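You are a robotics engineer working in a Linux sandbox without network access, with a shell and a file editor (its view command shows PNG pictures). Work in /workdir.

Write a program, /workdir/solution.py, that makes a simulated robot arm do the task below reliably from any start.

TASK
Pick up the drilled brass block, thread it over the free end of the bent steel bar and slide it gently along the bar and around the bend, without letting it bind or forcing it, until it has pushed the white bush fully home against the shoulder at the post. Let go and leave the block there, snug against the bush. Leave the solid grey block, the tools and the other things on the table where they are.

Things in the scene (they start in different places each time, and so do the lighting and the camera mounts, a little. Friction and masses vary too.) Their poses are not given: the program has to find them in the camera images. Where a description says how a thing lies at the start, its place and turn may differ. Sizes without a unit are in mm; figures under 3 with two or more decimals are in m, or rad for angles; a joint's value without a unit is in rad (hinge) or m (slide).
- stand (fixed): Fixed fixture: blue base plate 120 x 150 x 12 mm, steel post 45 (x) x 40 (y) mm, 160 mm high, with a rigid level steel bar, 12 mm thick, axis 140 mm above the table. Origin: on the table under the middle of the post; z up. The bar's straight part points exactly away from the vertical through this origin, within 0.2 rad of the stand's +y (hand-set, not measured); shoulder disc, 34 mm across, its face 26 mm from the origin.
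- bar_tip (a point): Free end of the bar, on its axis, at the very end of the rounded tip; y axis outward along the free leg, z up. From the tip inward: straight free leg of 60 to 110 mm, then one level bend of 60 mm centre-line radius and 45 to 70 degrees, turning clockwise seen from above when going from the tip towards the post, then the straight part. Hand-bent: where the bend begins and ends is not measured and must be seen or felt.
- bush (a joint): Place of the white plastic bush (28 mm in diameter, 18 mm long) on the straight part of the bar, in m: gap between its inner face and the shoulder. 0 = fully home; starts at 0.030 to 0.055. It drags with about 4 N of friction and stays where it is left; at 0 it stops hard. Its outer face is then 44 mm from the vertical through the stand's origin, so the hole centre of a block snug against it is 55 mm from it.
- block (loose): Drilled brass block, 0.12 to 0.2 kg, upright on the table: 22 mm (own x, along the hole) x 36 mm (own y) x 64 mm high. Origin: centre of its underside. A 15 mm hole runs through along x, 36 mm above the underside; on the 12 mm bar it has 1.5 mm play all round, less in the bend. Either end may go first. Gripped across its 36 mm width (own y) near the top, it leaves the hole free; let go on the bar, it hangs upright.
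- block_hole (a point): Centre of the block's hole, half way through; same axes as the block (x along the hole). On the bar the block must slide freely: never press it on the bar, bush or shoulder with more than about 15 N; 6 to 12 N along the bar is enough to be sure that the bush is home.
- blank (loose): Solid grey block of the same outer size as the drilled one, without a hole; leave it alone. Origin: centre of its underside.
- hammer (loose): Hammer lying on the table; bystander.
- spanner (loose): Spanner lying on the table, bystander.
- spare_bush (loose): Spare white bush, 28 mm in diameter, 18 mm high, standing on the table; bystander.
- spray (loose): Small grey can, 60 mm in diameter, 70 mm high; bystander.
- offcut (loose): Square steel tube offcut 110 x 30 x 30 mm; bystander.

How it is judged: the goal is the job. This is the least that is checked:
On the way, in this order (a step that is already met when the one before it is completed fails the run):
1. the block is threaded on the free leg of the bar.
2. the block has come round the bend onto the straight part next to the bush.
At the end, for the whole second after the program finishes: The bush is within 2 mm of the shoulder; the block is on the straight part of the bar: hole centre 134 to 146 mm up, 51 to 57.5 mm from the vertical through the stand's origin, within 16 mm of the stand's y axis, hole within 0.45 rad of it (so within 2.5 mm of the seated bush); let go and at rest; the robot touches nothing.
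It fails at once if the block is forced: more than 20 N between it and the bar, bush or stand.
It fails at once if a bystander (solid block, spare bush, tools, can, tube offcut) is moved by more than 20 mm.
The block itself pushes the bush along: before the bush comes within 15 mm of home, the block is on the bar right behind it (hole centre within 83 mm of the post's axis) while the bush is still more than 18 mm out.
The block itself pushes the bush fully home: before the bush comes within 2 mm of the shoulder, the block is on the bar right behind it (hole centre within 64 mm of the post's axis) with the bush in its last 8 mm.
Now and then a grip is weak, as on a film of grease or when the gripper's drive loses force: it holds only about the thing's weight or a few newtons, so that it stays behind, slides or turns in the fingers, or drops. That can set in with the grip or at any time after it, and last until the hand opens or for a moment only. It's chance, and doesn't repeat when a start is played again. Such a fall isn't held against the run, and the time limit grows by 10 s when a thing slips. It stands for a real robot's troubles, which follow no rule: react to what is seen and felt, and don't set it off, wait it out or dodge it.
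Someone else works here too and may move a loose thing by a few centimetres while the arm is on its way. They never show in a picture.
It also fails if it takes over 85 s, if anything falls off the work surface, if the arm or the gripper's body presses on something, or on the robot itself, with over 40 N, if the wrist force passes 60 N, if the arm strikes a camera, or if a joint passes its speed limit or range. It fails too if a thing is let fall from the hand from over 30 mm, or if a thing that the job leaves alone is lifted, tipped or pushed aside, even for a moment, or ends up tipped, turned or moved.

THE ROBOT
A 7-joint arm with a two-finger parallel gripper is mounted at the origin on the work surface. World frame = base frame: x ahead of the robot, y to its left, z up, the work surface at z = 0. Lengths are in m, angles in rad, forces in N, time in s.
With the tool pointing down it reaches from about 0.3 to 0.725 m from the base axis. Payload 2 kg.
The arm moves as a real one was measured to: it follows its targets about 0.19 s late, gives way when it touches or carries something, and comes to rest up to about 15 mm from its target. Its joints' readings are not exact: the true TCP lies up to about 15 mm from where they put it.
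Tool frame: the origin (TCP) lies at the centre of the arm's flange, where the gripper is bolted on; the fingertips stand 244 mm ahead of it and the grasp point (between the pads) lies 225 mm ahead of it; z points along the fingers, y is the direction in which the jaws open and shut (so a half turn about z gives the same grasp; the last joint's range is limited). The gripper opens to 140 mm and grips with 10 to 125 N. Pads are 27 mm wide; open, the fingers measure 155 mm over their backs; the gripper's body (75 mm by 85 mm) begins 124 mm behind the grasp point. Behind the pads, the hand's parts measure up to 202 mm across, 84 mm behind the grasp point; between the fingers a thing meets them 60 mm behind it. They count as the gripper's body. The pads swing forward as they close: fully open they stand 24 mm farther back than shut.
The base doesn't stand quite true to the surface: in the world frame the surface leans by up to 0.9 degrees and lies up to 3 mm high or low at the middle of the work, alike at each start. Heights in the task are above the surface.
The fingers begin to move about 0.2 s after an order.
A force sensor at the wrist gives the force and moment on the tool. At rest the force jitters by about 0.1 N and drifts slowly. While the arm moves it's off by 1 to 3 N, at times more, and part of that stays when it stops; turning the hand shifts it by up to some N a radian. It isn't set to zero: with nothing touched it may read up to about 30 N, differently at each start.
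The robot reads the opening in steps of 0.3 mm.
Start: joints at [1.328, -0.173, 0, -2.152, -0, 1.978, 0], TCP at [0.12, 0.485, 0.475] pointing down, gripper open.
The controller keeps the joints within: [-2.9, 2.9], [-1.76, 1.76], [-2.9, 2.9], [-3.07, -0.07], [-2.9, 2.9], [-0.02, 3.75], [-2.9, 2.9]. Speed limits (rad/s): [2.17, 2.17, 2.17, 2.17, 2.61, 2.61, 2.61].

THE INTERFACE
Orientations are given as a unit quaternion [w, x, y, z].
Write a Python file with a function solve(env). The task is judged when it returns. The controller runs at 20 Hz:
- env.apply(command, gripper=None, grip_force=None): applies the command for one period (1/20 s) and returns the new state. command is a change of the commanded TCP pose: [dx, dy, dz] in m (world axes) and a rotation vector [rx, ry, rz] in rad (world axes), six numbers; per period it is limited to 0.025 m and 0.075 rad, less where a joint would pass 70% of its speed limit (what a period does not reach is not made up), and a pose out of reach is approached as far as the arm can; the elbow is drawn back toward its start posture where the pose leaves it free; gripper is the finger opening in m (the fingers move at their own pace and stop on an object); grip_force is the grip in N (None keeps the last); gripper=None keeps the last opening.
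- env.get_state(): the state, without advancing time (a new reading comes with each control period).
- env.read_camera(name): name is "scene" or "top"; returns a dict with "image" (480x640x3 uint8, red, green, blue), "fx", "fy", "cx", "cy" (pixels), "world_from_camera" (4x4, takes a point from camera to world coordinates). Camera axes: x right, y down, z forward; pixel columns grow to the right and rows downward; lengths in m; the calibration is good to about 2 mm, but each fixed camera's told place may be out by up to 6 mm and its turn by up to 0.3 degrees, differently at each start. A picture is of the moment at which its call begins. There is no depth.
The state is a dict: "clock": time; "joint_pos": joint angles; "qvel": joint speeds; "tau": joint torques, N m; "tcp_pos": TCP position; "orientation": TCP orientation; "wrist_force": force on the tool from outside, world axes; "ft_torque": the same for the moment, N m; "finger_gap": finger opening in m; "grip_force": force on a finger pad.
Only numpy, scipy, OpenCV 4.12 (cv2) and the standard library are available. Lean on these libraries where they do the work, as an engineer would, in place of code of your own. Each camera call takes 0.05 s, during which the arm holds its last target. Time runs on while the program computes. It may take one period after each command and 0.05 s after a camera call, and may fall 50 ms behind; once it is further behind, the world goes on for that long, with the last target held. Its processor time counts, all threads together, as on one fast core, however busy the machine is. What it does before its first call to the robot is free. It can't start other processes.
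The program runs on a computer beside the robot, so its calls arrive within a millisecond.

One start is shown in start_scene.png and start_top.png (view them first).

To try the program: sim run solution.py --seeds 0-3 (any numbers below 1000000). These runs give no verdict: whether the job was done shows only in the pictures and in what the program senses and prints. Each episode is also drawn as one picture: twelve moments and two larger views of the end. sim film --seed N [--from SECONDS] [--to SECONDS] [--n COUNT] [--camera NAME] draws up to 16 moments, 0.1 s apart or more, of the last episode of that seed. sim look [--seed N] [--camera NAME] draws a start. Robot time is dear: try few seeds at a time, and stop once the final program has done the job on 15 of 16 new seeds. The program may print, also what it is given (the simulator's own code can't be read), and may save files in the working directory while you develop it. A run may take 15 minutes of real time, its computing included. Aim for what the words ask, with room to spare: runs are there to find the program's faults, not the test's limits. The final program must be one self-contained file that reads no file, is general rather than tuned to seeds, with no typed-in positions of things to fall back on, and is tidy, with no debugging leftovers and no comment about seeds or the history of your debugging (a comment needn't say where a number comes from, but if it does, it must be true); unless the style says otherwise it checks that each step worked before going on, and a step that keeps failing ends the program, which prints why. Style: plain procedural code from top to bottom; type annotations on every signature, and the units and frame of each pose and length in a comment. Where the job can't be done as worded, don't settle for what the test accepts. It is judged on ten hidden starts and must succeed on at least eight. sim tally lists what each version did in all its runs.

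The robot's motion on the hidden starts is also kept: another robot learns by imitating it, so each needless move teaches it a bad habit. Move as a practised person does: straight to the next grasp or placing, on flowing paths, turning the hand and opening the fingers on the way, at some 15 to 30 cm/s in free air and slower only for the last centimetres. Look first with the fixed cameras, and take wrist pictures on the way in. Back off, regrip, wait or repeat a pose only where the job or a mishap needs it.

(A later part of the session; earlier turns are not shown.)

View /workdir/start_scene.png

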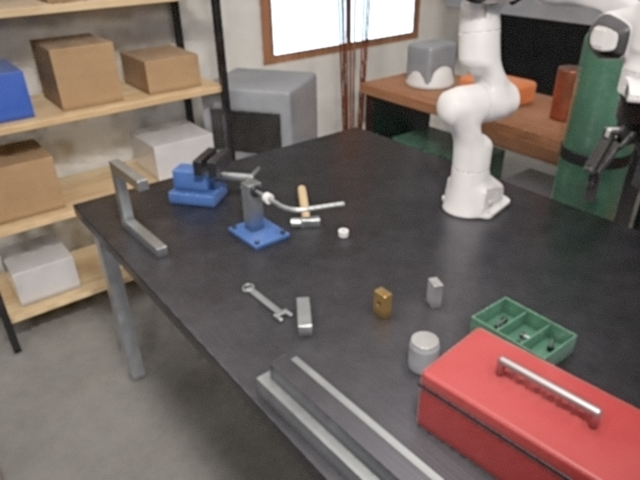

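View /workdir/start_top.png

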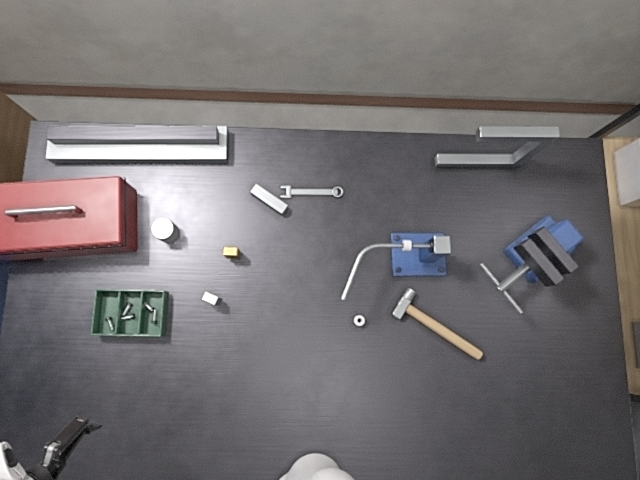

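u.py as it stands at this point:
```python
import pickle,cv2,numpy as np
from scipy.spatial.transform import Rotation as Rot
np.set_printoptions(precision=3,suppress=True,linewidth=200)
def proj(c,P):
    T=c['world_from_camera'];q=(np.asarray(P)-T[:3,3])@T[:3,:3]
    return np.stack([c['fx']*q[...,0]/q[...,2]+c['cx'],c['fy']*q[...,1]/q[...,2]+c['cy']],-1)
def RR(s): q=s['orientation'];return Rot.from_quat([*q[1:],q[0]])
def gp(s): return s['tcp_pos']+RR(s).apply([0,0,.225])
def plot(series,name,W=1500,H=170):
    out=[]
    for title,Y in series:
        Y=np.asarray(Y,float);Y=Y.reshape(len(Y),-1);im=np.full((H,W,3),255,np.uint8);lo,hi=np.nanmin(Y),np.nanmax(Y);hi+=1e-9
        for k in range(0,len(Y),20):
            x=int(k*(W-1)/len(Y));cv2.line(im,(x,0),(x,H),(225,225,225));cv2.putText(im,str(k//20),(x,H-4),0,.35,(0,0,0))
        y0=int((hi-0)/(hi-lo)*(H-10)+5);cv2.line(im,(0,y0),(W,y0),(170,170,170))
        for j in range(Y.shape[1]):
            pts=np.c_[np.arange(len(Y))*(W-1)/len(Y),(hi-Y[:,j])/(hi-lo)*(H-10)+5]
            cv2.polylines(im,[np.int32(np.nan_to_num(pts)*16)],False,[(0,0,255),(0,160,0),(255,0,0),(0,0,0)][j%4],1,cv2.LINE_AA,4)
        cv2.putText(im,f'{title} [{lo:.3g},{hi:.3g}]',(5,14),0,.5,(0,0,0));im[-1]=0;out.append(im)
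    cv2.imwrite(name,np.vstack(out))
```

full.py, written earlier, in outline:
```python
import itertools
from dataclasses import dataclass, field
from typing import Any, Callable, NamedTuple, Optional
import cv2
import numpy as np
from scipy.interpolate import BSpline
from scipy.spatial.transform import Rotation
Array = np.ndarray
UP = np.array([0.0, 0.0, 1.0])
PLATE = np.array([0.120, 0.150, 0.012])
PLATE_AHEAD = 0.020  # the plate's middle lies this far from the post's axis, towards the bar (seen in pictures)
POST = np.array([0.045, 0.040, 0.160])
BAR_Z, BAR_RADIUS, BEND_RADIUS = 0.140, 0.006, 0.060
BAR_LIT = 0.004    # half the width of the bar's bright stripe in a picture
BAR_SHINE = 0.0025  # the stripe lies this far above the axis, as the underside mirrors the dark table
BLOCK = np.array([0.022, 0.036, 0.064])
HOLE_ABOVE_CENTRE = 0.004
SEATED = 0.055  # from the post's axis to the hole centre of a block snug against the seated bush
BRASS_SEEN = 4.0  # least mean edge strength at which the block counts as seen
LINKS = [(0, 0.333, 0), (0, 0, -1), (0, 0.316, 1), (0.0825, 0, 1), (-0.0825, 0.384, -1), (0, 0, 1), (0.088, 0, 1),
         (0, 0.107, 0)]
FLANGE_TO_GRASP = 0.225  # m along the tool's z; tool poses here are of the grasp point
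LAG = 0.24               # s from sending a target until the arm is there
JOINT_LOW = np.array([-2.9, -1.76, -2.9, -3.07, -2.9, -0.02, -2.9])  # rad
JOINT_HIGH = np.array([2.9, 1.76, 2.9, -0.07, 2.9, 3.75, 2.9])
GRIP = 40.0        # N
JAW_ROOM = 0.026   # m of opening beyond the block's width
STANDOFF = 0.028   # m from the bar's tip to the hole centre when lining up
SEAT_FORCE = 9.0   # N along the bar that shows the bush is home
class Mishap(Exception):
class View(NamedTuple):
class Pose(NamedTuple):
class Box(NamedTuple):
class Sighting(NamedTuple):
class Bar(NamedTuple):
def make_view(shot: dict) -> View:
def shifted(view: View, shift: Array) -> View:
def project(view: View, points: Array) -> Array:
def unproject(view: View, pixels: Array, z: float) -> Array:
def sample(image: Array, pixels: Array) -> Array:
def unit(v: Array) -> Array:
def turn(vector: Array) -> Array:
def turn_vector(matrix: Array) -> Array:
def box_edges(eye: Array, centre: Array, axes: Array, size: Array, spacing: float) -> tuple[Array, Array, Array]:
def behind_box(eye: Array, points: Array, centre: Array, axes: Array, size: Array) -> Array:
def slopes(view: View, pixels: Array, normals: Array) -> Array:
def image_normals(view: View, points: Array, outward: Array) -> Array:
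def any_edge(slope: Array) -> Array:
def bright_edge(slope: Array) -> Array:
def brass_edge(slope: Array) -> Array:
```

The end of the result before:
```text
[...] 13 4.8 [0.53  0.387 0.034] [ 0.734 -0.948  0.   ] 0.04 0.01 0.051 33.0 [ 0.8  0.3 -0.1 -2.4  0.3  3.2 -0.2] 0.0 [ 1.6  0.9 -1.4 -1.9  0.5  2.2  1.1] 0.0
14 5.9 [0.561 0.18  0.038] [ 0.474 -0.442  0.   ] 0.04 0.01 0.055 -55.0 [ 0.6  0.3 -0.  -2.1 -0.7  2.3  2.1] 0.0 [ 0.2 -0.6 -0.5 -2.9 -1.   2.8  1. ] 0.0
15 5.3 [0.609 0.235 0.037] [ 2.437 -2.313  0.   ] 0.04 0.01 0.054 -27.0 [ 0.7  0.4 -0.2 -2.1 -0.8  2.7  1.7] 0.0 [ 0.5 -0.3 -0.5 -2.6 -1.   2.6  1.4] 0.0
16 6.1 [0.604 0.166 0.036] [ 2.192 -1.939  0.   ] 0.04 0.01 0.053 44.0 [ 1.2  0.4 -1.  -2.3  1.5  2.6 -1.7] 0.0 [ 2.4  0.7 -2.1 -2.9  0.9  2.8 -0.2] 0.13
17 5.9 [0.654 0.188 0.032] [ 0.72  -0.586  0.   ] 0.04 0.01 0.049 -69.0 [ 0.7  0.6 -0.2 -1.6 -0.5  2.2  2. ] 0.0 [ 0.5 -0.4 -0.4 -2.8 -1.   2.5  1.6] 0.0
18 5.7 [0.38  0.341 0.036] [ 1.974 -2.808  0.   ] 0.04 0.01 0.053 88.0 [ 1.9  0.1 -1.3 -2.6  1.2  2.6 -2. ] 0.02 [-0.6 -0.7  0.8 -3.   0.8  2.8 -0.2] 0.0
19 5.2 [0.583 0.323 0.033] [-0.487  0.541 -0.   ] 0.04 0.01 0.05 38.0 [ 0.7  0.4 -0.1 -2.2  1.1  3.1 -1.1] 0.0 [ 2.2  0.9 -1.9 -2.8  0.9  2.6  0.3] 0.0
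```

```bash
cd /workdir; cat > t7.py <<'E'
from u import *
from full import *
for k in (728175,207390):
  log,pics=pickle.load(open(f'data/e{k}.pkl','rb'))
  Q=np.array([l[2]['joint_pos'] for l in log]);q0=Q[0]
  for name,W in (('all',np.ones(7)),('q3',np.eye(7)[2]),('q1-4',np.r_[1,1,1,1,0,0,0]),('q2-4',np.r_[0,1,1,1,0,0,0]),('no q1,7',np.r_[0,1,1,1,1,1,0])):
   for gain in (0,.005,.01,.025,.05,.1,.3):
    q=q0.copy();out=[]
    for p,r,s in log:
        A=Rot.from_quat(r).as_matrix()
        for it in range(2):
            f=joint_frames(q);miss=np.r_[p-f[7,:3,3],turn_vector(A@f[7,:3,:3].T)];sp=f[:7,:3,2]
            J=np.hstack([np.cross(sp,f[7,:3,3]-f[:7,:3,3]),sp]).T;P=J.T@np.linalg.inv(J@J.T+1e-4*np.eye(6))
            q=q+P@miss+(it==0)*gain*(np.eye(7)-P@J)@(W*(q0-q))
        out.append(q)
    e=np.array(out)[:-4]-Q[4:];print(k,name,gain,np.sqrt((e**2).mean()).round(3),end=' | ')
   print()
  print(Q[::25])
E
python3 t7.py
```

```text
728175 all 0 0.307 | 728175 all 0.005 0.23 | 728175 all 0.01 0.206 | 728175 all 0.025 0.223 | 728175 all 0.05 0.258 | 728175 all 0.1 0.281 | 728175 all 0.3 0.296 | 
728175 q3 0 0.307 | 728175 q3 0.005 0.222 | 728175 q3 0.01 0.17 | 728175 q3 0.025 0.12 | 728175 q3 0.05 0.154 | 728175 q3 0.1 0.202 | 728175 q3 0.3 0.243 | 
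728175 q1-4 0 0.307 | 728175 q1-4 0.005 0.32 | 728175 q1-4 0.01 0.353 | 728175 q1-4 0.025 0.414 | 728175 q1-4 0.05 0.447 | 728175 q1-4 0.1 0.466 | 728175 q1-4 0.3 0.478 | 
728175 q2-4 0 0.307 | 728175 q2-4 0.005 0.216 | 728175 q2-4 0.01 0.166 | 728175 q2-4 0.025 0.135 | 728175 q2-4 0.05 0.18 | 728175 q2-4 0.1 0.226 | 728175 q2-4 0.3 0.263 | 
728175 no q1,7 0 0.307 | 728175 no q1,7 0.005 0.189 | 728175 no q1,7 0.01 0.13 | 728175 no q1,7 0.025 0.058 | 728175 no q1,7 0.05 0.087 | 728175 no q1,7 0.1 0.135 | 728175 no q1,7 0.3 0.175 | 
[[ 1.328 -0.174 -0.    -2.151 -0.     1.979  0.   ]
 [ 1.186 -0.272 -0.147 -2.336 -0.011  2.172 -0.169]
 [ 0.927 -0.143 -0.477 -2.406  0.291  2.583 -0.804]
 [ 0.609  0.159 -0.354 -2.158  0.747  2.601 -1.252]
 [ 0.436  0.195 -0.171 -2.154  0.775  2.636 -1.29 ]
 [ 0.304  0.278 -0.02  -2.155  0.849  2.716 -1.381]
 [ 0.201  0.363  0.102 -2.152  0.923  2.796 -1.477]
 [ 0.148  0.366  0.156 -2.151  0.915  2.808 -1.477]
 [ 0.139  0.192  0.133 -2.151  0.695  2.684 -1.251]
 [ 0.144  0.181  0.126 -2.162  0.688  2.678 -1.213]
 [-0.265 -0.294  0.538 -2.756 -0.055  2.977  0.452]
 [-0.355 -0.471  0.634 -2.834 -0.159  2.845  0.858]
 [-0.304 -0.462  0.568 -2.834 -0.267  2.838  0.94 ]
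 [-0.241 -0.456  0.494 -2.833 -0.337  2.823  0.989]
 [-0.199 -0.447  0.44  -2.833 -0.395  2.816  1.028]
 [-0.058 -0.511  0.409 -2.883 -0.397  2.752  1.109]
 [ 0.046 -0.576  0.382 -2.923 -0.397  2.7    1.167]
 [-0.014 -0.484  0.49  -2.784 -0.428  2.51   1.522]
 [-0.042 -0.104  0.505 -2.379 -0.509  2.104  2.105]]
207390 all 0 0.078 | 207390 all 0.005 0.064 | 207390 all 0.01 0.049 | 207390 all 0.025 0.079 | 207390 all 0.05 0.141 | 207390 all 0.1 0.176 | 207390 all 0.3 0.199 | 
207390 q3 0 0.078 | 207390 q3 0.005 0.057 | 207390 q3 0.01 0.045 | 207390 q3 0.025 0.067 | 207390 q3 0.05 0.111 | 207390 q3 0.1 0.148 | 207390 q3 0.3 0.187 | 
207390 q1-4 0 0.078 | 207390 q1-4 0.005 0.104 | 207390 q1-4 0.01 0.176 | 207390 q1-4 0.025 0.284 | 207390 q1-4 0.05 0.339 | 207390 q1-4 0.1 0.371 | 207390 q1-4 0.3 0.396 | 
207390 q2-4 0 0.078 | 207390 q2-4 0.005 0.058 | 207390 q2-4 0.01 0.057 | 207390 q2-4 0.025 0.098 | 207390 q2-4 0.05 0.142 | 207390 q2-4 0.1 0.175 | 207390 q2-4 0.3 0.217 | 
207390 no q1,7 0 0.078 | 207390 no q1,7 0.005 0.068 | 207390 no q1,7 0.01 0.057 | 207390 no q1,7 0.025 0.034 | 207390 no q1,7 0.05 0.053 | 207390 no q1,7 0.1 0.083 | 207390 no q1,7 0.3 0.113 | 
[[ 1.328 -0.174 -0.    -2.151  0.     1.979 -0.   ]
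 [ 1.215 -0.335 -0.081 -2.398 -0.018  2.166  0.001]
 [ 0.841 -0.518 -0.199 -2.798 -0.138  2.661  0.024]
 [ 0.641 -0.423 -0.23  -2.875 -0.183  2.963  0.044]
 [ 0.635 -0.358 -0.23  -2.902 -0.183  3.067  0.044]
 [ 0.635 -0.194 -0.237 -2.916 -0.183  3.241  0.044]
 [ 0.674 -0.011 -0.287 -2.911 -0.22   3.413  0.083]
 [ 0.673 -0.01  -0.286 -2.91  -0.221  3.415  0.084]
 [ 0.653 -0.356 -0.255 -2.883 -0.221  3.051  0.084]
 [ 0.62  -0.378 -0.222 -2.885 -0.221  3.033  0.095]
 [-0.057 -0.503  0.369 -2.918 -0.315  2.85   0.894]
 [-0.175 -0.507  0.442 -2.879 -0.384  2.761  1.126]
 [-0.15  -0.496  0.41  -2.868 -0.436  2.751  1.166]
 [-0.11  -0.492  0.366 -2.86  -0.465  2.733  1.185]
 [-0.087 -0.488  0.337 -2.86  -0.494  2.727  1.204]
 [ 0.037 -0.557  0.332 -2.909 -0.484  2.657  1.276]
 [ 0.134 -0.625  0.322 -2.948 -0.458  2.6    1.321]
 [ 0.09  -0.515  0.415 -2.808 -0.458  2.422  1.648]
 [ 0.048 -0.133  0.431 -2.409 -0.465  2.057  2.186]]
```

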